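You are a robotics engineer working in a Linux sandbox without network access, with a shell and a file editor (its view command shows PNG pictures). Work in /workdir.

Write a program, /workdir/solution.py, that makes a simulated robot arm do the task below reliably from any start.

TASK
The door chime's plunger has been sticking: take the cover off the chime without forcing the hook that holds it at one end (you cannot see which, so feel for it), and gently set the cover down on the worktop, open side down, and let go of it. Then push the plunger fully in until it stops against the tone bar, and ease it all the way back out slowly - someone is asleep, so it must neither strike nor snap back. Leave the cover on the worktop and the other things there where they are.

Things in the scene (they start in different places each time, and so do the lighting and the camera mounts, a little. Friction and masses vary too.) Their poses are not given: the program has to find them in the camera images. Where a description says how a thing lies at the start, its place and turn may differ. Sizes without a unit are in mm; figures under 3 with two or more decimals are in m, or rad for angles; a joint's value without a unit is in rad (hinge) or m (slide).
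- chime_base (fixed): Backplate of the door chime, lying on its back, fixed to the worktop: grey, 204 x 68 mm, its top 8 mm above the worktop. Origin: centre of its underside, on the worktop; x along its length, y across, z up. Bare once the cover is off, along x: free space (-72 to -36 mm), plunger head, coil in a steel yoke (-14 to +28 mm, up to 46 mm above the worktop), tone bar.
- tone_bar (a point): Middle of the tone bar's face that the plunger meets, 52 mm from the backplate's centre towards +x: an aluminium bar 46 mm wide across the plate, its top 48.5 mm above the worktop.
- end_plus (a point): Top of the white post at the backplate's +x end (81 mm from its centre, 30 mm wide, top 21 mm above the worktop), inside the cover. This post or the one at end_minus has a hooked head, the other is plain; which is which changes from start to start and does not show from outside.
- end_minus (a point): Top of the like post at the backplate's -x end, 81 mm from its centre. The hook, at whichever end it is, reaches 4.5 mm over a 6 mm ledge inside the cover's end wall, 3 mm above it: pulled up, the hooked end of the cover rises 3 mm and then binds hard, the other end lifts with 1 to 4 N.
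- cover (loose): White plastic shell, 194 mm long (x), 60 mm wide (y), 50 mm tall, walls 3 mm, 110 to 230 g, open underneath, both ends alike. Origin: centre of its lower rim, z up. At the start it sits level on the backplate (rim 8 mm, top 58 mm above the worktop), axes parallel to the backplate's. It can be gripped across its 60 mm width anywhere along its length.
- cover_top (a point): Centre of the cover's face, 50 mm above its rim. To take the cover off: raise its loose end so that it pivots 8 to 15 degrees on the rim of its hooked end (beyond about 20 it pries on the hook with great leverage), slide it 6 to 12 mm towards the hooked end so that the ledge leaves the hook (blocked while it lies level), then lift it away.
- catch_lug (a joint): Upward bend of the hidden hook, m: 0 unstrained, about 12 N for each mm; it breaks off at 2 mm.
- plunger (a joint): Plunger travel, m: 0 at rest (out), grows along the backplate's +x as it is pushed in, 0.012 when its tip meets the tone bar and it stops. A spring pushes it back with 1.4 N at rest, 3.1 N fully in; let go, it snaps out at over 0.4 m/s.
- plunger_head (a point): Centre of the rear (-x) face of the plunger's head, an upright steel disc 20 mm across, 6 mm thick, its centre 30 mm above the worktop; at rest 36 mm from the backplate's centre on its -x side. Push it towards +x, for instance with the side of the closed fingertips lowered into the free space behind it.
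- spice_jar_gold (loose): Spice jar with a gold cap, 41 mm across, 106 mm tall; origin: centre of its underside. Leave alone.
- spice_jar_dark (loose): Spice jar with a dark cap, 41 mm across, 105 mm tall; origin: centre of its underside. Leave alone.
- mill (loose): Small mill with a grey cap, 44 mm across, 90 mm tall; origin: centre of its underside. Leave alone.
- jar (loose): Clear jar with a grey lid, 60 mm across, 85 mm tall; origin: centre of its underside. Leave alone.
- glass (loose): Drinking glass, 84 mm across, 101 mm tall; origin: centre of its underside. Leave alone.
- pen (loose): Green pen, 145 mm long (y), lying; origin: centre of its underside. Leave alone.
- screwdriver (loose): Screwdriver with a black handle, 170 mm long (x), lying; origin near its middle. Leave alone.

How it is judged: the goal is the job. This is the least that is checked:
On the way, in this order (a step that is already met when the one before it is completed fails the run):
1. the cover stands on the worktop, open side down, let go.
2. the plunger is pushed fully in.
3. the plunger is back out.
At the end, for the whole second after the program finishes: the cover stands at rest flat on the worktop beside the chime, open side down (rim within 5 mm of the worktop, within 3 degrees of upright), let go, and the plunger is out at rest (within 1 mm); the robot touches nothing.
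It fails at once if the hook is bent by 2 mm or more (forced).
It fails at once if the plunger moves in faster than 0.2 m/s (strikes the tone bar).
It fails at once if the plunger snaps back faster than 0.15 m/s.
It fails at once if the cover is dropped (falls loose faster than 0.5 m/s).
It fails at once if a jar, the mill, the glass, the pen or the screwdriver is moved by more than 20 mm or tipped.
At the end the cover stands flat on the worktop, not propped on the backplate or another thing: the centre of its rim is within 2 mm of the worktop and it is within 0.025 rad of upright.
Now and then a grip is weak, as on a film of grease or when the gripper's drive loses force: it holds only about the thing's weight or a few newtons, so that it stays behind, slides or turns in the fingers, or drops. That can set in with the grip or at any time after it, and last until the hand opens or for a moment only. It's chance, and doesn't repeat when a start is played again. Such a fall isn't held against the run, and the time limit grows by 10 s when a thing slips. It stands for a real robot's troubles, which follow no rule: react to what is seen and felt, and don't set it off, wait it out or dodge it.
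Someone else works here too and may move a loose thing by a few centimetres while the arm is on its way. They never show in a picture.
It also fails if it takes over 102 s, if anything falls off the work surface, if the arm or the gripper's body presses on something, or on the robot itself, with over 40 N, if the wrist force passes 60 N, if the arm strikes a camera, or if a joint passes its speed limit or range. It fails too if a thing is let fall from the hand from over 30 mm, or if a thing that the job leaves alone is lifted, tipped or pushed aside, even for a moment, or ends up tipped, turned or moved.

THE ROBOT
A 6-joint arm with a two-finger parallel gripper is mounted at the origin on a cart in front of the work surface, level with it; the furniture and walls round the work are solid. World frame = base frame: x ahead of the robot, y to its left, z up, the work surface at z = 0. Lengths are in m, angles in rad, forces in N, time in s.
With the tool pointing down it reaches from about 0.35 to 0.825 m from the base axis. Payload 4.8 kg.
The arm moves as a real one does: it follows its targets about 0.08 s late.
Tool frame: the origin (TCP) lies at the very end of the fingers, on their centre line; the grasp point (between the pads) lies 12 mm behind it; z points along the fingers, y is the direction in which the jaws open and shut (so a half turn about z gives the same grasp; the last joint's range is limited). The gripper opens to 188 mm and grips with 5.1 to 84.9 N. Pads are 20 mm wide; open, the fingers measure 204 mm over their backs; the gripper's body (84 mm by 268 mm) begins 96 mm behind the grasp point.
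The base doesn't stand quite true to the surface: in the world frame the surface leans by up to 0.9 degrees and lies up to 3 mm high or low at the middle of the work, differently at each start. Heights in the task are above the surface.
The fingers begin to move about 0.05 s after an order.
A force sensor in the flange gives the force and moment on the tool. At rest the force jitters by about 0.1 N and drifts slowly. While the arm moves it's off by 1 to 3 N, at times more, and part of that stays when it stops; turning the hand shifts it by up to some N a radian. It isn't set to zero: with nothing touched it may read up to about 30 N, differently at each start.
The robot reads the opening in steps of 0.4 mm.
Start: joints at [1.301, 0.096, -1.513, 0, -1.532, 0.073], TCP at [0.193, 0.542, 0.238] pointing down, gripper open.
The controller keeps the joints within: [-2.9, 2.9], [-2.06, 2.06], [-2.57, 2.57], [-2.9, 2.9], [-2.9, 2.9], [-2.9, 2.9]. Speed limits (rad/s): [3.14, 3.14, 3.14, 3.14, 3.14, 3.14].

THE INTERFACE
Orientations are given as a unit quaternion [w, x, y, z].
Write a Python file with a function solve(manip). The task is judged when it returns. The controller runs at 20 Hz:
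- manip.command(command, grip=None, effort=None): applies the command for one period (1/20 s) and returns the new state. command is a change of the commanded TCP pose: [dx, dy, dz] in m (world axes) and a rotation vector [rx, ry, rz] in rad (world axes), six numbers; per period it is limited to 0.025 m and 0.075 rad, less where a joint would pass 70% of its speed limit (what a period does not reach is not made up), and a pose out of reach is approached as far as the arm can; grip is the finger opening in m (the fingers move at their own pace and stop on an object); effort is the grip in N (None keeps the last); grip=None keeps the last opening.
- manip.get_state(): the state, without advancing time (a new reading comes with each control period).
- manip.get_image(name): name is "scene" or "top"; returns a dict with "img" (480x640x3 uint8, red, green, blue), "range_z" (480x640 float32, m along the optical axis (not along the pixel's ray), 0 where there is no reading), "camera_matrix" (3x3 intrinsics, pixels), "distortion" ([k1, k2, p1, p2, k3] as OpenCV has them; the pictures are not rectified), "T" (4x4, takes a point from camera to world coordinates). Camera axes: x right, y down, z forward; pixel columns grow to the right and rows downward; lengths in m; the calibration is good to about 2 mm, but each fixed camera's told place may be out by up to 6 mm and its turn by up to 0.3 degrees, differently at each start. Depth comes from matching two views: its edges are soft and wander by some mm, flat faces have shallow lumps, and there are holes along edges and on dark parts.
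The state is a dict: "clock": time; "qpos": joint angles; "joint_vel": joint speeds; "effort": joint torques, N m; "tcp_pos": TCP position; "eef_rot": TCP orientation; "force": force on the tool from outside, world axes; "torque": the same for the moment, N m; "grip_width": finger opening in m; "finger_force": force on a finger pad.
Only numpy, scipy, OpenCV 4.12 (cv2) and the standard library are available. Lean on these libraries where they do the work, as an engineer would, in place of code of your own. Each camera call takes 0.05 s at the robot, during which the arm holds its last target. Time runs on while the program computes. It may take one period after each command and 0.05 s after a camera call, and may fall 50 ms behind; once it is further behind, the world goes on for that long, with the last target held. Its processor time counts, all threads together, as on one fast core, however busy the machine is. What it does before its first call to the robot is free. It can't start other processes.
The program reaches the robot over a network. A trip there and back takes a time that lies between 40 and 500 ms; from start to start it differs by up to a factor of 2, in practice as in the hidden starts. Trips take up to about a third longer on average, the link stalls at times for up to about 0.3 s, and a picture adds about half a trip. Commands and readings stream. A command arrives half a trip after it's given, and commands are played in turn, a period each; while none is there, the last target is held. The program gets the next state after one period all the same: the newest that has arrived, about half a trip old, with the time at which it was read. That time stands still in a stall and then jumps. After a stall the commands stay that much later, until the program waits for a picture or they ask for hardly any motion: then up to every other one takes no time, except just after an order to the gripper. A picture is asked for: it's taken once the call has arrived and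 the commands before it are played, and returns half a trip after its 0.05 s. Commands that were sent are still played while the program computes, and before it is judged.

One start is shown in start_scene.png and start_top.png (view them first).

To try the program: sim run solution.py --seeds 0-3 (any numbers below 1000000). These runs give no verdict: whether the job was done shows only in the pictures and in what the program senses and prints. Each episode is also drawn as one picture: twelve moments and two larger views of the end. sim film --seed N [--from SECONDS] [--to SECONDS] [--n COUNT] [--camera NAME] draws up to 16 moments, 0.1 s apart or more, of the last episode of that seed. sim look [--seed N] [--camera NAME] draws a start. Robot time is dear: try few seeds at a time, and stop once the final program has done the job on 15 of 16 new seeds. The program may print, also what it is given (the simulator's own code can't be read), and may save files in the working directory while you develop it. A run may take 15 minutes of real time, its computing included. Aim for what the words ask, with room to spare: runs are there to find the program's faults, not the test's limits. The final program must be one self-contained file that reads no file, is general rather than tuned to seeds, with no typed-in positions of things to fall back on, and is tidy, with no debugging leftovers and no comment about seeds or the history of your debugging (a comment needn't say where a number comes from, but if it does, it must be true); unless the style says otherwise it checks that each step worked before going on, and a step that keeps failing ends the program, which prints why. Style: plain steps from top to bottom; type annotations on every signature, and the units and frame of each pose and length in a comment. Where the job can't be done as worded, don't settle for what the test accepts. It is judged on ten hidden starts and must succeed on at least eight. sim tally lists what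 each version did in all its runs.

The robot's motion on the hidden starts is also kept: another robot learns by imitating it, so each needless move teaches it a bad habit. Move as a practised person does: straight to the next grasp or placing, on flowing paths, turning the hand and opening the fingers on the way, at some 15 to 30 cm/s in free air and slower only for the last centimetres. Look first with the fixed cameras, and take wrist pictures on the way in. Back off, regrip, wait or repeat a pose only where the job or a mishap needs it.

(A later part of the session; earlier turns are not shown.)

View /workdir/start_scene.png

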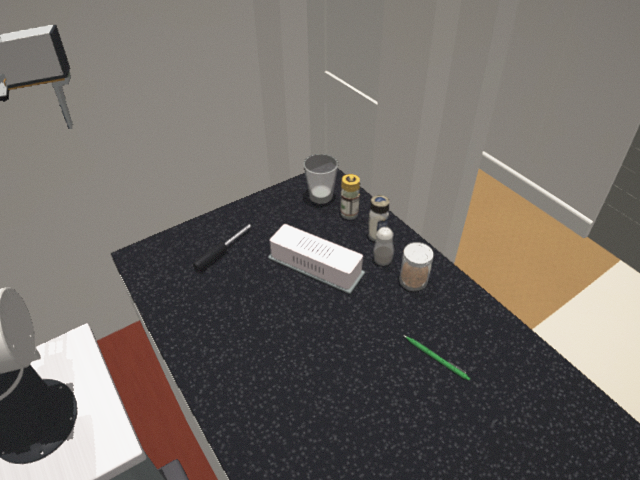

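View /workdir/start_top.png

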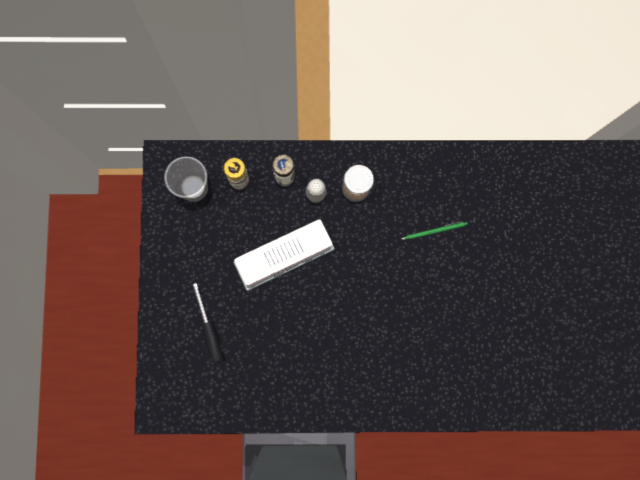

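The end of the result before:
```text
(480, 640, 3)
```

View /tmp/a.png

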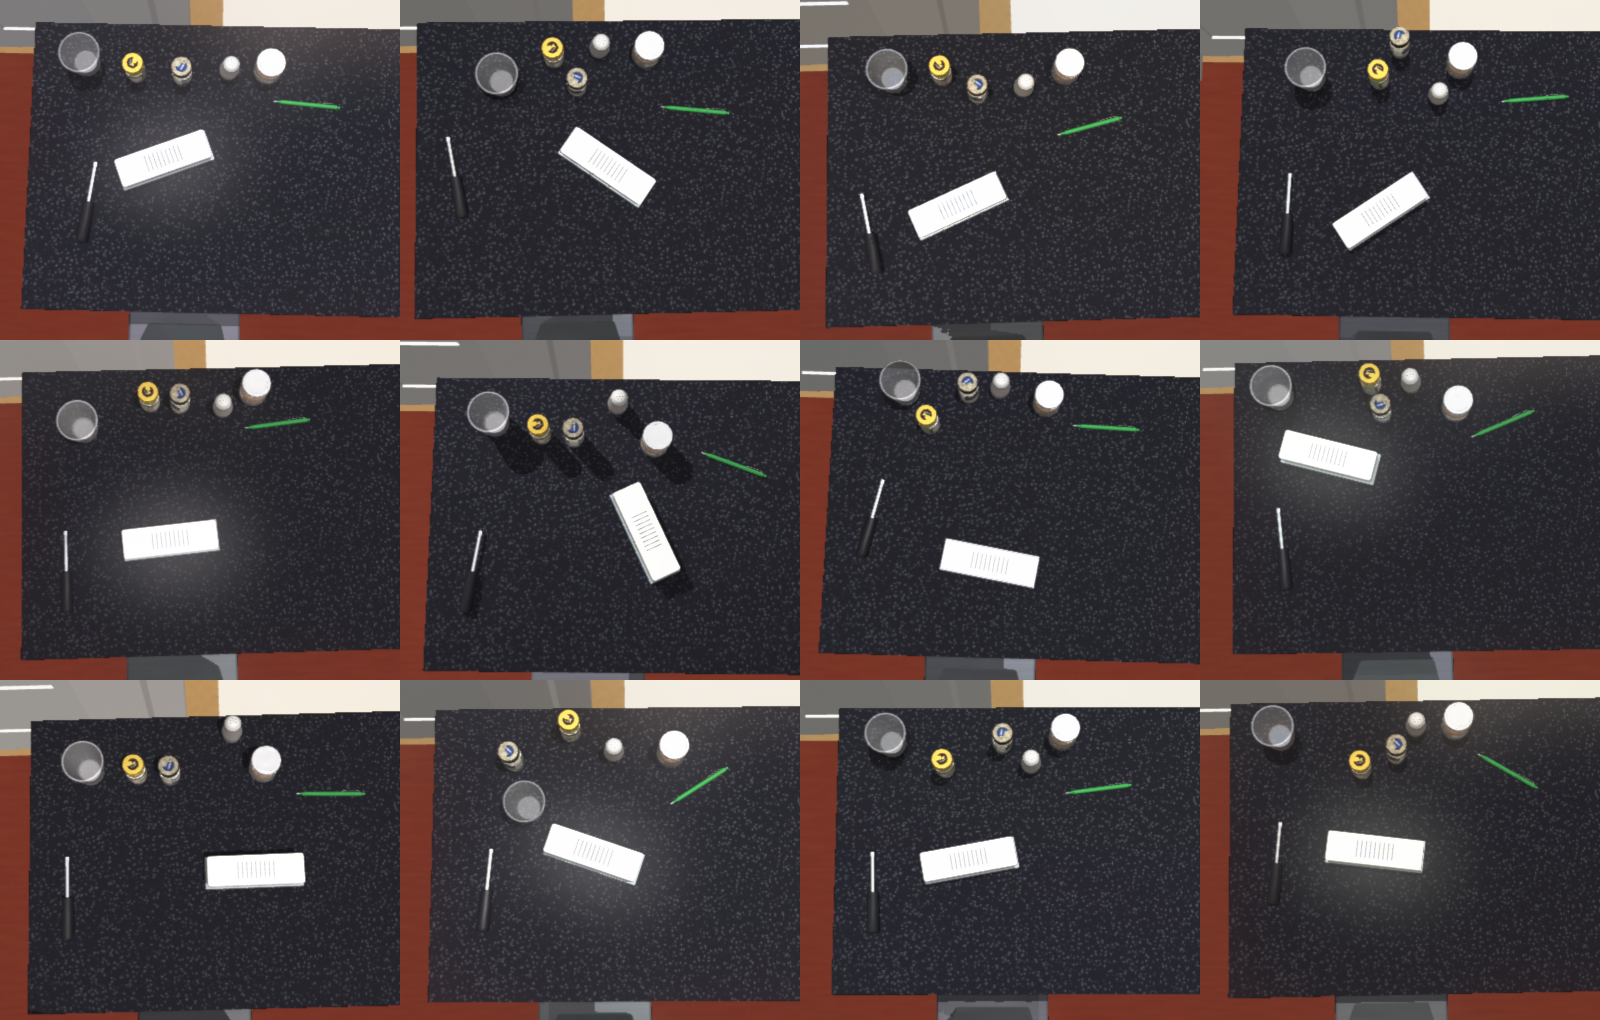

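```bash
cd /workdir; cat > solution.py <<'E'
"""Take the cover off a door chime, set it down, and work the plunger in and out quietly.

Lengths are in m, angles in rad, forces in N, moments in N m, times in s.

Frames:
  world  the robot's base frame.
  chime  origin at the centre of the backplate's underside, z up from the worktop, x along the
         backplate (towards whichever end suits the wrist). All planning is done in this frame.
  cover  origin at the centre of the cover's rim, x along its length, z towards its face.
  tool   origin at the fingertips (TCP), z along the fingers, y across the jaws.
"""
from __future__ import annotations

from dataclasses import dataclass
from typing import Any, Callable

import cv2
import numpy as np
from scipy import ndimage
from scipy.optimize import least_squares
from scipy.spatial.transform import RigidTransform as Pose
from scipy.spatial.transform import Rotation

# The chime, m.
COVER_SIZE = np.array([0.194, 0.060, 0.050])  # along the cover frame's axes
PLATE_SIZE = np.array([0.204, 0.068, 0.008])  # along the chime frame's axes
HOOK_X = 0.090  # from the chime's centre to where the hook meets the ledge
HOOK_PLAY = 0.004  # rise of the hooked end until it stops: the gap and a little bend
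TONE_BAR_X = 0.054  # from the chime's centre to the tone bar
HEAD_X = 0.036  # from the chime's centre to the plunger's head, on the other side
STROKE = 0.012  # travel of the plunger

# The robot.
PERIOD = 0.05  # s
START_TCP = np.array([0.193, 0.542, 0.238])  # m, world: the controller's first target
START_YAW = 1.228  # rad, world: heading of the tool's x axis at the start
PAD_DEPTH = 0.012  # m, from the grasp point to the TCP
PAD_HALF_WIDTH = 0.010  # m, along the tool's x axis
SENSOR_LEVER = 0.275  # m, from the force sensor to the grasp point
WRIST_RANGE = 2.6  # rad, how far the last joint is let turn either way
WORK_CENTRE = np.array([0.55, 0.0])  # m, world: middle of the area the arm can work in

# How the job is done.
OPENING = 0.086  # m, jaws round the cover
GRASP_HEIGHT = 0.034  # m, grasp point above the cover's rim
TOUCH_GRIP, FIRM_GRIP, CARRY_GRIP = 12.0, 40.0, 18.0  # N
TILT = np.radians(11.0)  # rad, pivot of the cover on its hooked end
SLIDE = 0.0105  # m, towards the hooked end
CARRY_HEIGHT = 0.080  # m, cover's rim above the worktop
PUSH_HEIGHT = 0.027  # m, fingertips above the worktop: over the post, below the plunger's axis
TRAVEL_HEIGHT = 0.130  # m, fingertips above the worktop: over the jars
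TRIES = 4


class Mishap(Exception):
    """A step went wrong in a way that another try may mend."""


class Failure(Exception):
    """The job cannot go on."""


# ---------------------------------------------------------------------------------- geometry


def shift(x: float = 0.0, y: float = 0.0, z: float = 0.0) -> Pose:
    """A translation, m."""
    return Pose.from_translation([x, y, z])


def turn(axis: str, angle: float) -> Pose:
    """A rotation about a coordinate axis, rad."""
    return Pose.from_rotation(Rotation.from_euler(axis, angle))


def heading(pose: Pose) -> float:
    """Direction of a pose's x axis about z, rad, in the frame the pose is given in."""
    x_axis = pose.rotation.apply([1.0, 0.0, 0.0])
    return float(np.arctan2(x_axis[1], x_axis[0]))


def lean(pose: Pose) -> float:
    """Angle of a pose's z axis from upright, rad."""
    return float(np.arccos(np.clip(pose.rotation.as_matrix()[2, 2], -1.0, 1.0)))


def at_height(pose: Pose, z: float) -> Pose:
    """The same pose moved up or down to height z, m."""
    return shift(z=z - pose.translation[2]) * pose


def box_corners(size: np.ndarray, bottom: float) -> np.ndarray:
    """Corners (m) of a box centred on the z axis with its underside at height bottom."""
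    unit = np.array([[x, y, z] for x in (-0.5, 0.5) for y in (-0.5, 0.5) for z in (0.0, 1.0)])
    return unit * size + [0.0, 0.0, bottom]


def wrist_angle(tcp: np.ndarray, yaw: float) -> np.ndarray:
    """Size of the last joint's angle (rad) for TCP positions (m, world) and a heading (world)."""
    return np.abs(np.angle(np.exp(1j * (yaw - np.arctan2(tcp[..., 1], tcp[..., 0])))))


DOWN = turn("x", np.pi)  # the tool pointing down, jaws across x
SEATED = shift(z=PLATE_SIZE[2])  # the cover on the backplate, chime frame


def hold_on_cover(along: float, twist: float = 0.0) -> Pose:
    """The tool in the cover frame: gripping at x = along (m), turned by twist (rad) on the pads."""
    return shift(along, 0.0, GRASP_HEIGHT) * turn("y", twist) * DOWN * shift(z=PAD_DEPTH)


# ----------------------------------------------------------------------------------- the arm


@dataclass
class Leg:
    """One stretch of a path. Orders to the gripper are given as the stretch begins."""

    to: Pose  # TCP, chime frame
    speed: float  # m/s
    grip: float | None = None  # m, jaw opening
    effort: float | None = None  # N


class Arm:
    """Moves the tool and reports what it feels, both in the chime frame."""

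    def __init__(self, manip: Any, chime: Pose) -> None:
        self.manip = manip
        self.chime = chime  # the chime frame in the world
        self.sent = shift(*START_TCP) * turn("z", START_YAW) * DOWN  # commanded TCP, world
        self.states = [manip.get_state()]
        self.tare = np.r_[self.states[0]["force"], self.states[0]["torque"]]  # world axes
        self.effort = TOUCH_GRIP  # N, as last ordered
        self.best_pad_force = 0.0  # N, since the jaws were last told to move

    @property
    def target(self) -> Pose:
        """Commanded TCP pose, chime frame."""
        return self.chime.inv() * self.sent

    @property
    def position(self) -> np.ndarray:
        """Measured TCP position, m, chime frame."""
        return self.chime.inv().apply(self.states[-1]["tcp_pos"])

    @property
    def width(self) -> float:
        """Measured jaw opening, m."""
        return float(self.states[-1]["grip_width"])

    def zero_sensor(self, states: list[dict]) -> None:
        """Take these states, in which nothing was touched, as the force sensor's zero."""
        self.tare = np.mean([np.r_[s["force"], s["torque"]] for s in states], axis=0)

    def wrench(self) -> np.ndarray:
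        """Force (N) and moment about the sensor (N m) as two rows, chime axes, lightly filtered."""
        recent = np.median([np.r_[s["force"], s["torque"]] for s in self.states[-3:]], axis=0)
        return self.chime.rotation.inv().apply((recent - self.tare).reshape(2, 3))

    def force(self) -> np.ndarray:
        """Force on the tool, N, chime axes."""
        return self.wrench()[0]

    def pitch_moment(self) -> float:
        """Moment about the chime's y axis through the grasp point, N m."""
        force, moment = self.wrench()
        lever = self.target.rotation.apply([0.0, 0.0, SENSOR_LEVER])
        return float((moment - np.cross(lever, force))[1])

    def tip_force_x(self) -> float:
        """Force on the fingertips along chime x, N. Read from the moment, which is steadier."""
        return float(-self.wrench()[1, 1] / (SENSOR_LEVER + PAD_DEPTH))

    def bumped(self) -> bool:
        """Whether the tool feels more force than any step needs."""
        return bool(np.linalg.norm(self.force()) > 22.0)

    def cover_lost(self) -> bool:
        """Whether the jaws have closed further than the cover would let them."""
        return self.width < COVER_SIZE[1] - 0.005

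    def grip_failing(self) -> bool:
        """Whether the cover is gone or the pads have lost much of their force."""
        expected = min(self.best_pad_force, self.effort)
        pad_force = max(s["finger_force"] for s in self.states[-2:])
        return self.cover_lost() or pad_force < 0.6 * expected

    def step(self, pose: Pose, grip: float | None = None, effort: float | None = None) -> None:
        """Command a TCP pose (chime frame) for one period."""
        world = self.chime * pose
        rotation = (world.rotation * self.sent.rotation.inv()).as_rotvec()
        change = np.r_[world.translation - self.sent.translation, rotation]
        self.states.append(self.manip.command(change, grip=grip, effort=effort))
        self.sent = world
        self.effort = self.effort if effort is None else effort
        self.best_pad_force = max(self.best_pad_force, self.states[-1]["finger_force"])
        if grip is not None:
            self.best_pad_force = 0.0

    def wait(self, seconds: float, until: Callable[[], bool] = lambda: False) -> bool:
        """Hold still for at most this long. Returns whether the condition came true."""
        for _ in range(round(seconds / PERIOD)):
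            if until():
                return True
            self.step(self.target)
        return until()

    def move(self, legs: list[Leg], until: Callable[[], bool] = lambda: False,
             blend: float = 0.4) -> bool:
        """Follow the legs in one flow, each change of velocity spread over blend (s).

        Stops early, and returns True, when the condition comes true.
        """
        poses = [self.target] + [leg.to for leg in legs]
        start = poses[0].rotation
        knots = np.array([np.r_[p.translation, (p.rotation * start.inv()).as_rotvec()]
                          for p in poses])
        steps = np.diff(knots, axis=0)
        travel = np.linalg.norm(steps[:, :3], axis=1) / [leg.speed for leg in legs]
        turning = np.linalg.norm(steps[:, 3:], axis=1) / 0.9  # at 0.9 rad/s
        ends = np.r_[0.0, np.cumsum(np.maximum(np.maximum(travel, turning), PERIOD))]
        half = round(blend / 2 / PERIOD)
        times = np.arange(-half, np.ceil(ends[-1] / PERIOD) + half + 1) * PERIOD
        path = np.column_stack([np.interp(times, ends, column) for column in knots.T])
        path = ndimage.uniform_filter1d(path, 2 * half + 1, axis=0, mode="nearest")
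        begun = 0
        for time, point in zip(times[1:], path[1:]):
            grip = effort = None
            if begun < len(legs) and (begun == 0 or time >= ends[begun]):
                grip, effort = legs[begun].grip, legs[begun].effort
                begun += 1
            rotation = Rotation.from_rotvec(point[3:]) * start
            self.step(Pose.from_components(point[:3], rotation), grip, effort)
            if until():
                return True
        return False


# ------------------------------------------------------------------------------------ seeing


class View:
    """One picture, with its depth as points (m) in the frame that the camera's pose is given in."""

    def __init__(self, picture: dict, camera: Pose) -> None:
        self.picture = picture
        self.camera = camera
        self.img = picture["img"]
        self.matrix = np.asarray(picture["camera_matrix"], float)
        self.distortion = np.asarray(picture["distortion"], float)
        depth = picture["range_z"][::2, ::2]
        rows, columns = np.indices(depth.shape) * 2.0
        local = self.rays(np.c_[columns.ravel(), rows.ravel()]) * depth.reshape(-1, 1)
        local[depth.ravel() <= 0] = np.nan
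        self.points = camera.apply(local).reshape(*depth.shape, 3)  # every other pixel
        self.white = self.img[::2, ::2].min(axis=2) > 100  # likewise

    def rays(self, pixels: np.ndarray) -> np.ndarray:
        """Rays through pixels, camera frame, scaled to unit depth."""
        flat = cv2.undistortPoints(pixels[:, None], self.matrix, self.distortion)[:, 0]
        return np.c_[flat, np.ones(len(flat))]

    def project(self, points: np.ndarray) -> np.ndarray:
        """Pixels (column, row) at which points (m, the view's frame) appear."""
        local, none = self.camera.inv().apply(points), np.zeros(3)
        return cv2.projectPoints(local, none, none, self.matrix, self.distortion)[0][:, 0]


def fit_worktop(view: View) -> np.ndarray:
    """The worktop in a world-frame view: slopes along x and y, and height (m) at WORK_CENTRE."""
    points = view.points.reshape(-1, 3) - [*WORK_CENTRE, 0.0]
    points = points[(np.abs(points) < [0.25, 0.30, 0.03]).all(axis=1)]
    if len(points) < 1000:
        raise Failure("the worktop is not in view")
    design = np.c_[points[:, :2], np.ones(len(points))]
    inliers = np.ones(len(points), bool)
    for _ in range(4):
        plane = np.linalg.lstsq(design[inliers], points[inliers, 2], rcond=None)[0]
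        inliers = np.abs(points[:, 2] - design @ plane) < 0.006
    return plane


def on_worktop(plane: np.ndarray, place: np.ndarray) -> Pose:
    """World pose of a frame that lies on the worktop at place: x, y (m) and heading (rad)."""
    height = plane @ np.r_[place[:2] - WORK_CENTRE, 1.0]
    slope = Pose.from_rotation(Rotation.from_rotvec([plane[1], -plane[0], 0.0]))
    return shift(place[0], place[1], height) * slope * turn("z", place[2])


def spot_cover(top: View) -> Pose:
    """Rough pose of the cover, in the view's frame: the largest long white face at its height."""
    height = top.points[..., 2]
    near = np.linalg.norm(top.points[..., :2], axis=2) < 0.9
    labels, _ = ndimage.label(ndimage.binary_opening(
        top.white & near & (height > 0.038) & (height < 0.105)))
    for label in np.argsort(-np.bincount(labels.ravel())[1:])[:6] + 1:
        face = top.points[labels == label]
        centre = face.mean(axis=0)
        _, spread, axes = np.linalg.svd(face - centre, full_matrices=False)
        size = spread * np.sqrt(12 / len(face))  # m, of an evenly filled rectangle
        if len(face) > 100 and 0.15 < size[0] < 0.24 and 0.03 < size[1] < 0.085:
            x_axis, z_axis = axes[0] * np.sign(axes[0, 0]), axes[2] * np.sign(axes[2, 2])
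            rotation = Rotation.from_matrix(np.c_[x_axis, np.cross(z_axis, x_axis), z_axis])
            return Pose.from_components(centre, rotation) * shift(z=-COVER_SIZE[2])
    raise Failure("the cover is not to be seen, or does not lie face up")


def find_cover(views: dict[str, View]) -> Pose:
    """Pose of the cover wherever it lies, chime frame, from a box fitted to both depth images."""
    rough = spot_cover(views["top"]) * shift(z=COVER_SIZE[2] / 2)  # the box's centre
    points = np.concatenate([v.points[v.white & (v.points[..., 2] > 0.02)] for v in views.values()])
    points = rough.inv().apply(points)
    points = points[(np.abs(points) < COVER_SIZE / 2 + 0.015).all(axis=1)]

    def distances(change: np.ndarray) -> np.ndarray:
        local = Rotation.from_rotvec(change[3:]).inv().apply(points - change[:3])
        return (np.abs(local) - COVER_SIZE / 2).max(axis=1)

    change = least_squares(distances, np.zeros(6), loss="soft_l1", f_scale=0.002,
                           x_scale=[1, 1, 1, 20, 10, 10], max_nfev=25).x
    fitted = rough * Pose.from_components(change[:3], Rotation.from_rotvec(change[3:]))
    return fitted * shift(z=-COVER_SIZE[2] / 2)


def outline(view: View, chime: Pose) -> tuple[np.ndarray, np.ndarray]:
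    """Points (m, chime frame) on the closed chime's outline, and their outward image normals."""
    boxes = [box_corners(COVER_SIZE, PLATE_SIZE[2]), box_corners(PLATE_SIZE, 0.0)]
    corners = [view.project(chime.apply(box)).astype(np.float32) for box in boxes]
    points, normals = [], []
    for box, pixels, other in zip(boxes, corners, corners[::-1]):
        hull = cv2.convexHull(pixels, returnPoints=False).ravel()
        other_hull = cv2.convexHull(other)
        for a, b in zip(hull, np.roll(hull, -1)):
            edge = pixels[b] - pixels[a]
            length = np.linalg.norm(edge)
            for share in np.arange(3.0, length - 3.0, 2.0) / length:
                if cv2.pointPolygonTest(other_hull, (pixels[a] + share * edge).tolist(), False) < 0:
                    points.append(box[a] + share * (box[b] - box[a]))
                    normals.append(np.array([edge[1], -edge[0]]) / length)
    return np.array(points), np.array(normals)


def fit_chime(view: View, plane: np.ndarray, place: np.ndarray) -> np.ndarray | None:
    """Refine the closed chime's place (x, y in m, heading in rad, world) on its outline."""
    brightness = cv2.GaussianBlur(view.img.max(axis=2).astype(np.float32), (0, 0), 0.6)
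    for reach in (10, 5, 3):  # pixels searched to either side
        points, normals = outline(view, on_worktop(plane, place))
        pixels = view.project(on_worktop(plane, place).apply(points))
        offsets = np.arange(-reach - 1.0, reach + 1.1, 0.25)
        samples = pixels[:, None] + offsets[:, None] * normals[:, None]
        profile = ndimage.map_coordinates(brightness, samples[..., ::-1].transpose(2, 0, 1), order=1)
        ends_dark = profile[:, 8:] < profile.min(axis=1, keepdims=True) + 25
        drop = (profile[:, :-8] - profile[:, 4:-4]) * ends_dark
        found = drop.max(axis=1) > 12
        if found.mean() < 0.5:
            return None
        edges = pixels + offsets[drop.argmax(axis=1) + 2, None] * normals

        def misses(trial: np.ndarray) -> np.ndarray:
            seen = view.project(on_worktop(plane, trial).apply(points))
            return ((seen - edges) * normals).sum(axis=1)[found]

        fit = least_squares(misses, place, loss="cauchy", f_scale=0.7, x_scale=[1, 1, 10])
        place = fit.x
    return place if np.median(np.abs(fit.fun)) < 1.5 else None


def survey(manip: Any) -> tuple[Pose, dict[str, View]]:
    """Find the chime frame in the world. Returns it, and both pictures in that frame."""
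    pictures = {name: manip.get_image(name) for name in ("top", "scene")}
    views = {name: View(p, Pose.from_matrix(p["T"])) for name, p in pictures.items()}
    planes = {name: fit_worktop(view) for name, view in views.items()}
    level = on_worktop(planes["top"], np.zeros(3))
    rough = level * spot_cover(View(pictures["top"], level.inv() * views["top"].camera))
    yaw = START_YAW + np.angle(np.exp(2j * (heading(rough) - START_YAW))) / 2  # the nearer way
    if wrist_angle(rough.translation, yaw) > WRIST_RANGE - 0.4:
        yaw -= np.pi
    top = fit_chime(views["top"], planes["top"], np.r_[rough.translation[:2], yaw])
    if top is None:
        raise Failure("the chime's outline does not fit the picture")
    scene = fit_chime(views["scene"], planes["scene"], top)
    places = {"top": top, "scene": top if scene is None else scene}

    # The cameras err independently, so they are averaged. They are less sure of the worktop's
    # height than the base's mounting is, so only part of the height they tell is believed.
    plane = np.mean(list(planes.values()), axis=0) * [1.0, 1.0, 0.35]
    chime = on_worktop(plane, np.mean(list(places.values()), axis=0))
    return chime, {name: View(pictures[name], on_worktop(planes[name], places[name]).inv()
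                              * views[name].camera) for name in pictures}


def look(arm: Arm, first: dict[str, View], names: tuple[str, ...]) -> dict[str, View]:
    """New pictures in the chime frame, with the cameras placed as in the first ones."""
    return {name: View(arm.manip.get_image(name), first[name].camera) for name in names}


def plunger_direction(top: View) -> int:
    """The way (+1 or -1 along chime x) the plunger goes in, or 0 if the picture leaves doubt.

    Both the copper coil and the tone bar lie to that side of the backplate's centre.
    """
    hue, saturation, value = cv2.split(cv2.cvtColor(top.img, cv2.COLOR_RGB2HSV))
    rows, columns = np.nonzero(((hue < 14) | (hue > 175)) & (saturation > 80) & (value > 60))
    if len(rows) == 0:
        return 0
    rays = top.camera.rotation.apply(top.rays(np.c_[columns, rows].astype(float)))
    eye = top.camera.translation
    copper = eye + rays * (0.036 - eye[2]) / rays[:, 2:]  # at the height of the coil's upper half
    copper = copper[(np.abs(copper[:, :2]) < [0.035, 0.012]).all(axis=1), 0]
    if len(copper) < 40 or np.ptp(copper) < 0.022:
        return 0
    coil_x = float(np.mean(np.percentile(copper, [5, 95])))
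    side = int(np.sign(coil_x))

    heights = []
    for x in (side * TONE_BAR_X, -side * TONE_BAR_X):
        over = (np.abs(top.points[..., :2] - [x, 0.0]) < [0.009, 0.020]).all(axis=2)
        over &= top.points[..., 2] < 0.06
        if over.sum() < 12:
            return 0
        heights.append(np.percentile(top.points[over, 2], 80))
    print(f"coil {coil_x:.4f} heights {heights} n {len(copper)}")  # DEV
    return side if abs(coil_x) > 0.003 and heights[0] > heights[1] else 0


# ---------------------------------------------------------------------------------- planning


class Clearance:
    """Distances (m) over the worktop, chime frame, to the things on it and to its edge."""

    CELL, HALF = 0.004, 125  # m per cell; cells from the chime's centre to the map's border

    def __init__(self, top: View) -> None:
        colour = cv2.GaussianBlur(top.img, (0, 0), 1.2)
        odd_colour = cv2.absdiff(colour, cv2.medianBlur(colour, 21)).max(axis=2) > 35
        height = np.nan_to_num(top.points[..., 2], nan=-1.0).astype(np.float32)
        height = cv2.medianBlur(height, 3)
        cells = (np.indices((2 * self.HALF + 1,) * 2).reshape(2, -1).T - self.HALF) * self.CELL
        column, row = top.project(np.c_[cells, np.zeros(len(cells))]).T
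        bare = ndimage.map_coordinates(np.abs(height) < 0.010, [row / 2, column / 2], order=0)
        bare &= ndimage.map_coordinates(~odd_colour, [row, column], order=0)
        under_chime = (np.abs(cells) < PLATE_SIZE[:2] / 2 + 0.025).all(axis=1)
        shape = (2 * self.HALF + 1,) * 2
        self.to_any = ndimage.distance_transform_edt((bare | under_chime).reshape(shape), self.CELL)

        tall = top.points[top.points[..., 2] > 0.05][:, :2]
        tall = tall[(np.abs(tall) > PLATE_SIZE[:2] / 2 + 0.01).any(axis=1)]
        low = np.ones(shape, bool)
        low[self.index(tall)] = False
        self.to_tall = ndimage.distance_transform_edt(low, self.CELL)

    def index(self, xy: np.ndarray) -> tuple[np.ndarray, np.ndarray]:
        """Map cells of positions (m, chime frame)."""
        cell = np.clip(np.rint(xy / self.CELL).astype(int) + self.HALF, 0, 2 * self.HALF)
        return cell[..., 0], cell[..., 1]

    def round_cover(self, distances: np.ndarray, centres: np.ndarray,
                    yaw: float = 0.0) -> np.ndarray:
        """Room (m) round covers at centres (m, chime frame), on one of the two maps."""
        spine = np.outer(np.linspace(-0.08, 0.08, 7), [np.cos(yaw), np.sin(yaw)])
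        return distances[self.index(centres[:, None] + spine)].min(axis=1) - COVER_SIZE[1] / 2


def gap_to_plate(centres: np.ndarray, yaw: float = 0.0) -> np.ndarray:
    """Gap (m) between the backplate and covers at centres (m, chime frame); negative if over it."""
    axes = np.array([[np.cos(yaw), np.sin(yaw)], [-np.sin(yaw), np.cos(yaw)]])
    cover, plate = COVER_SIZE[:2] / 2, PLATE_SIZE[:2] / 2
    along_plate = np.abs(centres) - plate - cover @ np.abs(axes)
    along_cover = np.abs(centres @ axes.T) - cover - np.abs(axes) @ plate
    return np.c_[along_plate, along_cover].max(axis=1)


def arm_hides(chime: Pose, top: View, tcps: np.ndarray, sights: np.ndarray) -> np.ndarray:
    """For each TCP position, whether the arm hides any of the sights from the top camera.

    All positions are in m, chime frame; the tool points down with its jaws across the chime.
    """
    eye = top.camera.translation
    outward = tcps[:, :2] - chime.inv().translation[:2]
    outward /= np.linalg.norm(outward, axis=1, keepdims=True)
    hidden = np.zeros(len(tcps), bool)
    for sight in sights:
        for above in (0.11, 0.23, 0.33, 0.41, 0.55):  # m over the TCP
            share = (tcps[:, 2:] + above - sight[2]) / (eye[2] - sight[2])
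            ray = (sight + share * (eye - sight) - tcps)[:, :2]
            ahead = (ray * outward).sum(axis=1)
            left = outward[:, 0] * ray[:, 1] - outward[:, 1] * ray[:, 0]
            if above < 0.3:  # the gripper's body
                hidden |= (np.abs(ray) < [0.050, 0.145]).all(axis=1)
            else:  # the wrist and the forearm, which lie mostly to the left
                hidden |= (ahead < (0.055 if above < 0.5 else -0.1)) & (left > -0.05) & (left < 0.13)
    return hidden


def reachable_grid(chime: Pose, z: float) -> np.ndarray:
    """TCP positions (m, chime frame) at height z round the chime that the arm takes with ease."""
    xy = np.mgrid[-0.4:0.401:0.01, -0.4:0.401:0.01].reshape(2, -1).T
    tcps = np.c_[xy, np.full(len(xy), z)]
    world = chime.apply(tcps)
    radius = np.linalg.norm(world[:, :2], axis=1)
    return tcps[(radius > 0.39) & (radius < 0.72) & (wrist_angle(world, heading(chime)) < WRIST_RANGE)]


def choose_spot(chime: Pose, top: View, room: Clearance) -> Pose:
    """Where to set the cover down, chime frame: near, with room round it, the coil left in view."""
    tcps = reachable_grid(chime, GRASP_HEIGHT - PAD_DEPTH)
    xy = tcps[:, :2]
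    clear = room.round_cover(room.to_any, xy)
    on_the_way = np.min([room.round_cover(room.to_tall, xy * share)
                         for share in np.linspace(0.0, 1.0, 9)], axis=0)
    at_start = room.round_cover(room.to_tall, np.zeros((1, 2)))[0]
    usable = (clear > 0.02) & (gap_to_plate(xy) > 0.035) & (on_the_way > min(0.03, at_start - 0.005))
    if not usable.any():
        raise Failure("there is no free place for the cover")
    mechanism = np.array([[x, y, 0.03] for x in (-0.065, 0.0, 0.065) for y in (-0.02, 0.02)])
    cost = (np.linalg.norm(xy, axis=1) + 3.0 * np.maximum(0.07 - clear, 0.0)
            + 2.0 * np.maximum(min(0.06, at_start) - on_the_way, 0.0)
            + 0.25 * arm_hides(chime, top, tcps, mechanism))
    return shift(*xy[usable][cost[usable].argmin()])


def choose_grasp(cover: Pose, top: View) -> float:
    """Where along the cover (m, cover frame) to grip: as near its middle as the fingers fit."""
    x, y, z = cover.inv().apply(top.points.reshape(-1, 3)).T
    beside = (np.abs(y) > 0.041) & (np.abs(y) < 0.064) & (z > 0.018) & (z < 0.125)
    choices = (0.0, 0.02, -0.02, 0.04, -0.04)
    in_the_way = [max(np.sum(beside & (np.abs(x - along) < 0.018)), 4) for along in choices]
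    return choices[int(np.argmin(in_the_way))]


def in_line(cover: Pose) -> bool:
    """Whether a cover (chime frame) still lies lengthwise over the chime, maybe under the hook."""
    x, y, _ = cover.translation
    return abs(x) < 0.018 and abs(y) < 0.008 and abs(heading(cover)) < 0.1


def is_seated(cover: Pose) -> bool:
    """Whether a cover (chime frame) sits on the backplate as at the start."""
    pitch = cover.rotation.as_matrix()[2, 0]
    return in_line(cover) and abs(pitch) < 0.04 and cover.translation[2] < PLATE_SIZE[2] + 0.006


def stands_free(cover: Pose, room: Clearance) -> bool:
    """Whether a cover (chime frame) stands on its rim on bare worktop, off the backplate."""
    centre, yaw = cover.translation[None, :2], heading(cover)
    return bool(abs(cover.translation[2]) < 0.005 and lean(cover) < 0.09
                and gap_to_plate(centre, yaw)[0] > 0.004
                and room.round_cover(room.to_any, centre, yaw)[0] > 0.0)


# ----------------------------------------------------------------------------- the cover's steps


def reach_for_cover(arm: Arm, grasp: Pose, last_speed: float) -> None:
    """Bring the open jaws down round the cover. grasp is the TCP pose, chime frame."""
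    legs = [Leg(grasp * shift(z=grasp.translation[2] - TRAVEL_HEIGHT), 0.30, OPENING, TOUCH_GRIP),
            Leg(grasp * shift(z=-0.035), 0.16), Leg(grasp, last_speed)]
    if arm.move(legs, arm.bumped, blend=0.5):
        raise Mishap("the fingers met something on the way to the cover")


def close_on_cover(arm: Arm) -> float:
    """Close lightly on the cover. Returns how far (m, along chime y) its middle is off the hand's."""
    arm.wait(0.1)
    arm.step(arm.target, grip=0.0, effort=TOUCH_GRIP)

    def closed() -> bool:
        recent = arm.states[-3:]
        return (min(s["finger_force"] for s in recent) > 1.0 and arm.width < OPENING - 0.006
                and np.ptp([s["grip_width"] for s in recent]) < 0.001)

    arm.wait(2.0, closed)
    arm.zero_sensor([s for s in arm.states if s["grip_width"] > OPENING - 0.003][-3:])
    spare = arm.width - COVER_SIZE[1]
    if not -0.005 < spare < 0.018:
        raise Mishap(f"the jaws closed to {1000 * arm.width:.0f} mm, not on the cover")
    given_way = arm.position[1] - arm.target.translation[1]
    return float(given_way + np.sign(arm.force()[1]) * max(spare, 0.0) / 2)


def feel_for_hook(arm: Arm, grasp: Pose) -> int:
    """Lift the seated cover until it binds. Returns the hooked end, +1 or -1 along chime x.

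    Returns 0 if the grip is too weak to tell. The pads let the cover turn at a load well below
    what the hook bears, so the late force readings do no harm.
    """
    def binds(pull: float, moment: float) -> bool:
        return arm.force()[2] < -pull and abs(arm.pitch_moment()) > moment

    def done() -> bool:
        return binds(5.0, 0.3) or arm.grip_failing()

    legs = [Leg(shift(z=0.003) * grasp, 0.010, effort=FIRM_GRIP), Leg(shift(z=0.009) * grasp, 0.004)]
    if not arm.move(legs, done, blend=0.2):
        arm.wait(0.8, done)
    print("felt", arm.force(), arm.pitch_moment(), arm.target.translation, arm.position)  # DEV
    if arm.grip_failing() or not binds(3.5, 0.22):
        return 0
    return int(np.sign(arm.pitch_moment()))


def grip_and_find_hook(arm: Arm, along: float) -> tuple[int, Pose]:
    """Grip the seated cover and feel for the hook, with a fresh grip if the first is weak.

    Returns the hooked end and the tool's pose in the cover frame.
    """
    grasp = SEATED * hold_on_cover(along)
    for _ in range(TRIES):
        arm.chime = arm.chime * shift(y=close_on_cover(arm))  # touch is truer than the cameras
        hook = feel_for_hook(arm, grasp)
        if hook:
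            rise = arm.target.translation[2] - grasp.translation[2]
            turned = max(rise - HOOK_PLAY, 0.0) / (HOOK_X - hook * along)  # rad, on the pads
            return hook, hold_on_cover(along, -hook * turned)
        print("The grip is weak: taking a fresh one.")
        arm.move([Leg(grasp, 0.02, effort=TOUCH_GRIP)], blend=0.2)
        arm.step(grasp, grip=OPENING)
        arm.wait(1.5, lambda: arm.width > OPENING - 0.002)
    raise Failure("no grip was firm enough to feel the hook")


def free_cover(arm: Arm, way: list[Pose]) -> None:
    """Take the gripped cover along a way (TCP poses, chime frame), then check that it rises freely.

    The trial lift is too short to pry on the hook. On a mishap the hand goes back the way it came.
    """
    way = [arm.target] + way
    start_z = way[-1].translation[2]

    def trouble() -> bool:
        return arm.grip_failing() or arm.bumped()

    def has_risen() -> bool:
        return arm.position[2] > start_z + 0.006

    legs = [Leg(pose, 0.018, effort=FIRM_GRIP) for pose in way[1:]]
    legs.append(Leg(shift(z=0.010) * way[-1], 0.018, effort=FIRM_GRIP))
    if not arm.move(legs, trouble, blend=0.3):
        arm.wait(1.0, lambda: has_risen() or trouble())
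    print("free", arm.force(), arm.pitch_moment(), arm.target.translation, arm.position)  # DEV
    if not trouble() and arm.force()[2] > -5.5:
        return
    reason = "the grip gave way" if arm.grip_failing() else "the cover did not come free"
    reached = int(np.argmin([np.linalg.norm(p.translation - arm.target.translation) for p in way]))
    if not arm.cover_lost():
        arm.move([Leg(pose, 0.03, effort=TOUCH_GRIP) for pose in way[reached::-1]], blend=0.2)
    raise Mishap(reason)


def unhooking_way(hook: int, hold: Pose) -> list[Pose]:
    """TCP poses (chime frame) that pivot the cover on its hooked end and slide it off the hook."""
    rim = hook * COVER_SIZE[0] / 2
    pivoted = shift(rim, 0.0, PLATE_SIZE[2] + 0.001) * turn("y", hook * TILT) * shift(-rim) * hold
    return [pivoted, shift(hook * SLIDE) * pivoted]


def set_cover_down(arm: Arm, hold: Pose, spot: Pose) -> None:
    """Lift the freed cover over the chime, carry it to the spot and lower it until it is felt to stand."""
    placed = spot * hold
    placed_z = placed.translation[2]
    x, y, _ = arm.target.translation
    lifted = Pose.from_components([x, y, placed_z + CARRY_HEIGHT], placed.rotation)
    carried: list[float] = []  # N, upward force with the cover in the air

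    def stop() -> bool:
        force, above = arm.force()[2], arm.position[2] - placed_z
        if above > 0.010 or not carried:
            carried.append(force)
        stands = force - np.median(carried) > (4.0 if above < 0.010 else 9.0)
        return stands or arm.cover_lost() or arm.bumped()

    legs = [Leg(lifted, 0.11, effort=CARRY_GRIP), Leg(shift(z=CARRY_HEIGHT) * placed, 0.22),
            Leg(shift(z=0.014) * placed, 0.14), Leg(shift(z=0.003) * placed, 0.03),
            Leg(shift(z=-0.008) * placed, 0.005)]
    if not arm.move(legs, stop):
        arm.wait(0.6, stop)
    print("set", arm.force(), np.median(carried), arm.target.translation, arm.position, placed_z)  # DEV
    if arm.cover_lost():
        raise Mishap("the cover slipped out of the fingers")
    if arm.target.translation[2] > placed_z + 0.006:
        arm.move([Leg(at_height(arm.target, placed_z), 0.03, effort=TOUCH_GRIP)],
                 lambda: arm.force()[2] > 5.0 or arm.cover_lost())
        raise Mishap("the cover met something on its way")


def seen_standing(top: View, spot: Pose) -> bool:
    """Whether what shows of the cover's face round the hand is at standing height over the spot."""
    points = spot.inv().apply(top.points[top.white])
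    face = points[(np.abs(points) < [0.085, 0.018, 0.085]).all(axis=1), 2]
    print("standing", len(face), np.percentile(face, [25, 50, 75]) if len(face) else 0)  # DEV
    return len(face) >= 15 and abs(np.median(face) - COVER_SIZE[2]) < 0.007


def step_aside(arm: Arm, top: View, spot: Pose) -> None:
    """Let go, rise, and go to the nearest place that leaves the chime and the spot in view."""
    if not arm.cover_lost():
        arm.step(arm.target, grip=OPENING)
        arm.wait(0.2)
    tcps = reachable_grid(arm.chime, 0.17)
    around = np.array([[x, y, 0.05] for x in (-0.12, 0.0, 0.12) for y in (-0.06, 0.06)])
    sights = np.concatenate([around + share * spot.translation for share in (0.0, 0.5, 1.0)])
    cost = np.linalg.norm(tcps - arm.target.translation, axis=1)
    cost += np.sum([arm_hides(arm.chime, top, tcps, sight[None]) for sight in sights], axis=0)
    arm.move([Leg(arm.target * shift(z=-0.04), 0.10), Leg(at_height(arm.target, 0.15), 0.2),
              Leg(shift(*tcps[cost.argmin()]) * DOWN, 0.30, grip=OPENING)])
    arm.wait(0.1)


def take_cover_off(arm: Arm, first: dict[str, View]) -> tuple[View, Pose]:
    """Get the cover onto the worktop. Returns the last top view and the cover's pose, chime frame."""
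    room = Clearance(first["top"])
    spot = choose_spot(arm.chime, first["top"], room)
    print("spot", spot.translation, arm.chime.translation, heading(arm.chime))  # DEV
    cover, top, hook = SEATED, first["top"], 0
    for _ in range(TRIES):
        try:
            seated = is_seated(cover)
            along = choose_grasp(cover, top)
            hold = hold_on_cover(along)
            reach_for_cover(arm, (SEATED if seated else cover) * hold, 0.08 if seated else 0.03)
            if seated:
                hook, hold = grip_and_find_hook(arm, along)
            else:
                close_on_cover(arm)
            free_cover(arm, unhooking_way(hook, hold) if hook and in_line(cover) else [])
            set_cover_down(arm, hold, spot)
            arm.step(arm.target, grip=OPENING)
            top = look(arm, first, ("top",))["top"]
            if seen_standing(top, spot):
                return top, spot
        except Mishap as mishap:
            print(f"Mishap: {mishap}. Looking again.")
        step_aside(arm, first["top"], spot)
        views = look(arm, first, ("top", "scene"))
        cover, top = find_cover(views), views["top"]
        print("cover", cover.translation, cover.rotation.as_rotvec(degrees=True))  # DEV
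        if stands_free(cover, room):
            return top, cover
        if lean(cover) > 0.7:
            raise Failure("the cover has toppled too far to be gripped from above")
    raise Failure("the cover could not be set down on the worktop")


# --------------------------------------------------------------------------- the plunger's steps


def find_plunger(arm: Arm, first: dict[str, View], top: View, cover: Pose) -> int:
    """The way (+1 or -1 along chime x) the plunger goes in; looks again if the hand hid it."""
    side = plunger_direction(top)
    if not side:
        step_aside(arm, first["top"], cover)
        side = plunger_direction(look(arm, first, ("top",))["top"])
    if not side:
        raise Failure("the coil and the tone bar are not to be made out")
    return side


def fingers_at(side: int, travel: float, z: float = PUSH_HEIGHT) -> Pose:
    """TCP pose (chime frame) with the closed fingertips' side travel (m) past the head at rest."""
    return shift(side * (travel - HEAD_X - PAD_HALF_WIDTH), 0.0, z) * DOWN


def reach_behind_plunger(arm: Arm, side: int) -> None:
    """Rise from the cover, close the fingers on the way and lower them into the free space."""
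    if not arm.wait(1.5, lambda: arm.width > OPENING - 0.004):
        raise Failure("the fingers did not let go of the cover")
    over = 0.085 if arm.target.translation[2] < 0.085 else TRAVEL_HEIGHT  # m above the worktop
    legs = [Leg(fingers_at(side, -0.011, over), 0.25, grip=0.0, effort=FIRM_GRIP),
            Leg(fingers_at(side, -0.011, 0.050), 0.12), Leg(fingers_at(side, -0.011), 0.06)]
    if arm.target.translation[2] < over:
        legs.insert(0, Leg(at_height(arm.target, over), 0.14))
    if arm.move(legs, arm.bumped):
        raise Failure("the fingers met something on the way to the plunger")


def work_plunger(arm: Arm, side: int) -> None:
    """Push the plunger in until it is felt to stop, then let it back out on the fingertips."""
    def travel() -> float:
        """m, of the fingertips past where the head is thought to rest."""
        return float(side * arm.position[0] + HEAD_X + PAD_HALF_WIDTH)

    def push() -> float:
        """N, of the fingertips on the head."""
        return -side * arm.tip_force_x()

    zeroed = False

    def touches() -> bool:
        nonlocal zeroed
        if not zeroed and arm.position[2] < PUSH_HEIGHT + 0.003:
            arm.zero_sensor(arm.states[-4:])
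            zeroed = True
        return zeroed and push() > 1.0

    approach = [Leg(fingers_at(side, -0.005), 0.02), Leg(fingers_at(side, 0.012), 0.010)]
    if not (arm.move(approach, touches, blend=0.2) or arm.wait(0.8, touches)):
        raise Failure("the plunger's head was not felt")
    rest = travel() - 0.001  # m, less what the fingers travel while the touch is noticed
    print("rest", rest, arm.position)  # DEV

    def stopped() -> bool:
        return push() > 5.5  # well over what the spring gives

    stroke = [Leg(fingers_at(side, rest + STROKE + 0.001), 0.010),
              Leg(fingers_at(side, rest + STROKE + 0.010), 0.003)]
    at_stop = arm.move(stroke, stopped, blend=0.2) or arm.wait(0.8, stopped)
    depth = travel() - rest
    print("depth", depth, push())  # DEV

    arm.move([Leg(fingers_at(side, rest - 0.002), 0.008), Leg(fingers_at(side, rest - 0.006), 0.015)],
             blend=0.2)
    arm.wait(1.0, lambda: travel() < rest - 0.002)
    print("out", travel() - rest, push())  # DEV
    if not at_stop or depth < STROKE - 0.003:
        raise Mishap(f"the plunger went {1000 * depth:.0f} mm in and was not felt to meet the tone bar")


def solve(manip: Any) -> None:
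    """Do the job, or print why it had to end."""
    try:
        chime, first = survey(manip)
        arm = Arm(manip, chime)
        top, cover = take_cover_off(arm, first)
        side = find_plunger(arm, first, top, cover)
        reach_behind_plunger(arm, side)
        work_plunger(arm, side)
        arm.move([Leg(at_height(arm.target, 0.10), 0.15)])
        print("Done.")
    except (Failure, Mishap) as failure:
        print(f"Stopped: {failure}.")
E
cat > offline.py <<'E'
import pickle,glob,time,numpy as np,cv2
from solution import *
np.set_printoptions(precision=4,suppress=True)
class M:
    def __init__(s,d):s.d=d
    def get_image(s,n):return s.d[n]
ims=[]
for f in sorted(glob.glob('data/*.pkl')):
    d=pickle.load(open(f,'rb'));t=time.process_time();ch,v=survey(M(d));t1=time.process_time()
    room=Clearance(v['top']);sp=choose_spot(ch,v['top'],room);t2=time.process_time();c=find_cover(v);t3=time.process_time()
    print(ch.translation,round(heading(ch),3),sp.translation,choose_grasp(SEATED,v['top']),c.translation,c.rotation.as_rotvec(degrees=True),is_seated(c),np.round([t1-t,t2-t1,t3-t2],2))
    im=d['top']['img'][...,::-1].copy();cv2.polylines(im,[cv2.convexHull(v['top'].project(sp.apply(box_corners(COVER_SIZE,0))).astype('i4'))],True,(0,0,255))
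    cells=(np.argwhere(room.to_any==0)-125)*.004
    for u,w in v['top'].project(np.c_[cells,0*cells[:,0]]).astype(int):
        if 0<=u<640 and 0<=w<480: im[w,u]=(255,0,255)
    ims.append(im[100:460,100:600])
cv2.imwrite('/tmp/a.png',np.vstack([np.hstack(ims[:3]),np.hstack(ims[3:6])]))
for f in('0.565','0.598'):
    log,pics,x,z=pickle.load(open(f'logs/e2_{f}.pkl','rb'));ch,v=survey(M(pics['start']))
    w={n:View(pics['away'][n],v[n].camera) for n in v};c=find_cover(w);print(c.translation,c.rotation.as_rotvec(degrees=True),is_seated(c),stands_free(c,Clearance(v['top'])),plunger_direction(w['top']),plunger_direction(View(pics['placed']['top'],v['top'].camera)))
E
python3 offline.py
```

View /tmp/a.png

```text
Traceback (most recent call last):
  File "/workdir/offline.py", line 9, in <module>
    d=pickle.load(open(f,'rb'));t=time.process_time();ch,v=survey(M(d));t1=time.process_time()
                                                           ~~~~~~^^^^^^
  File "/workdir/solution.py", line 379, in survey
    top = fit_chime(views["top"], planes["top"], np.r_[rough.translation[:2], yaw])
  File "/workdir/solution.py", line 348, in fit_chime
    points, normals = outline(view, on_worktop(plane, place))
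                      ~~~~~~~^^^^^^^^^^^^^^^^^^^^^^^^^^^^^^^^
  File "/workdir/solution.py", line 329, in outline
    corners = [view.project(chime.apply(box)).astype(np.float32) for box in boxes]
               ~~~~~~~~~~~~^^^^^^^^^^^^^^^^^^
  File "/workdir/solution.py", line 267, in project
    return cv2.projectPoints(local, none, none, self.matrix, self.distortion)[0][:, 0]
           ~~~~~~~~~~~~~~~~~^^^^^^^^^^^^^^^^^^^^^^^^^^^^^^^^^^^^^^^^^^^^^^^^^
cv2.error: OpenCV(4.12.0) /io/opencv/modules/calib3d/src/calibration_base.cpp:1490: error: (-215:Assertion failed) npoints >= 0 && (depth == CV_32F || depth == CV_64F) in function 'projectPoints'
```

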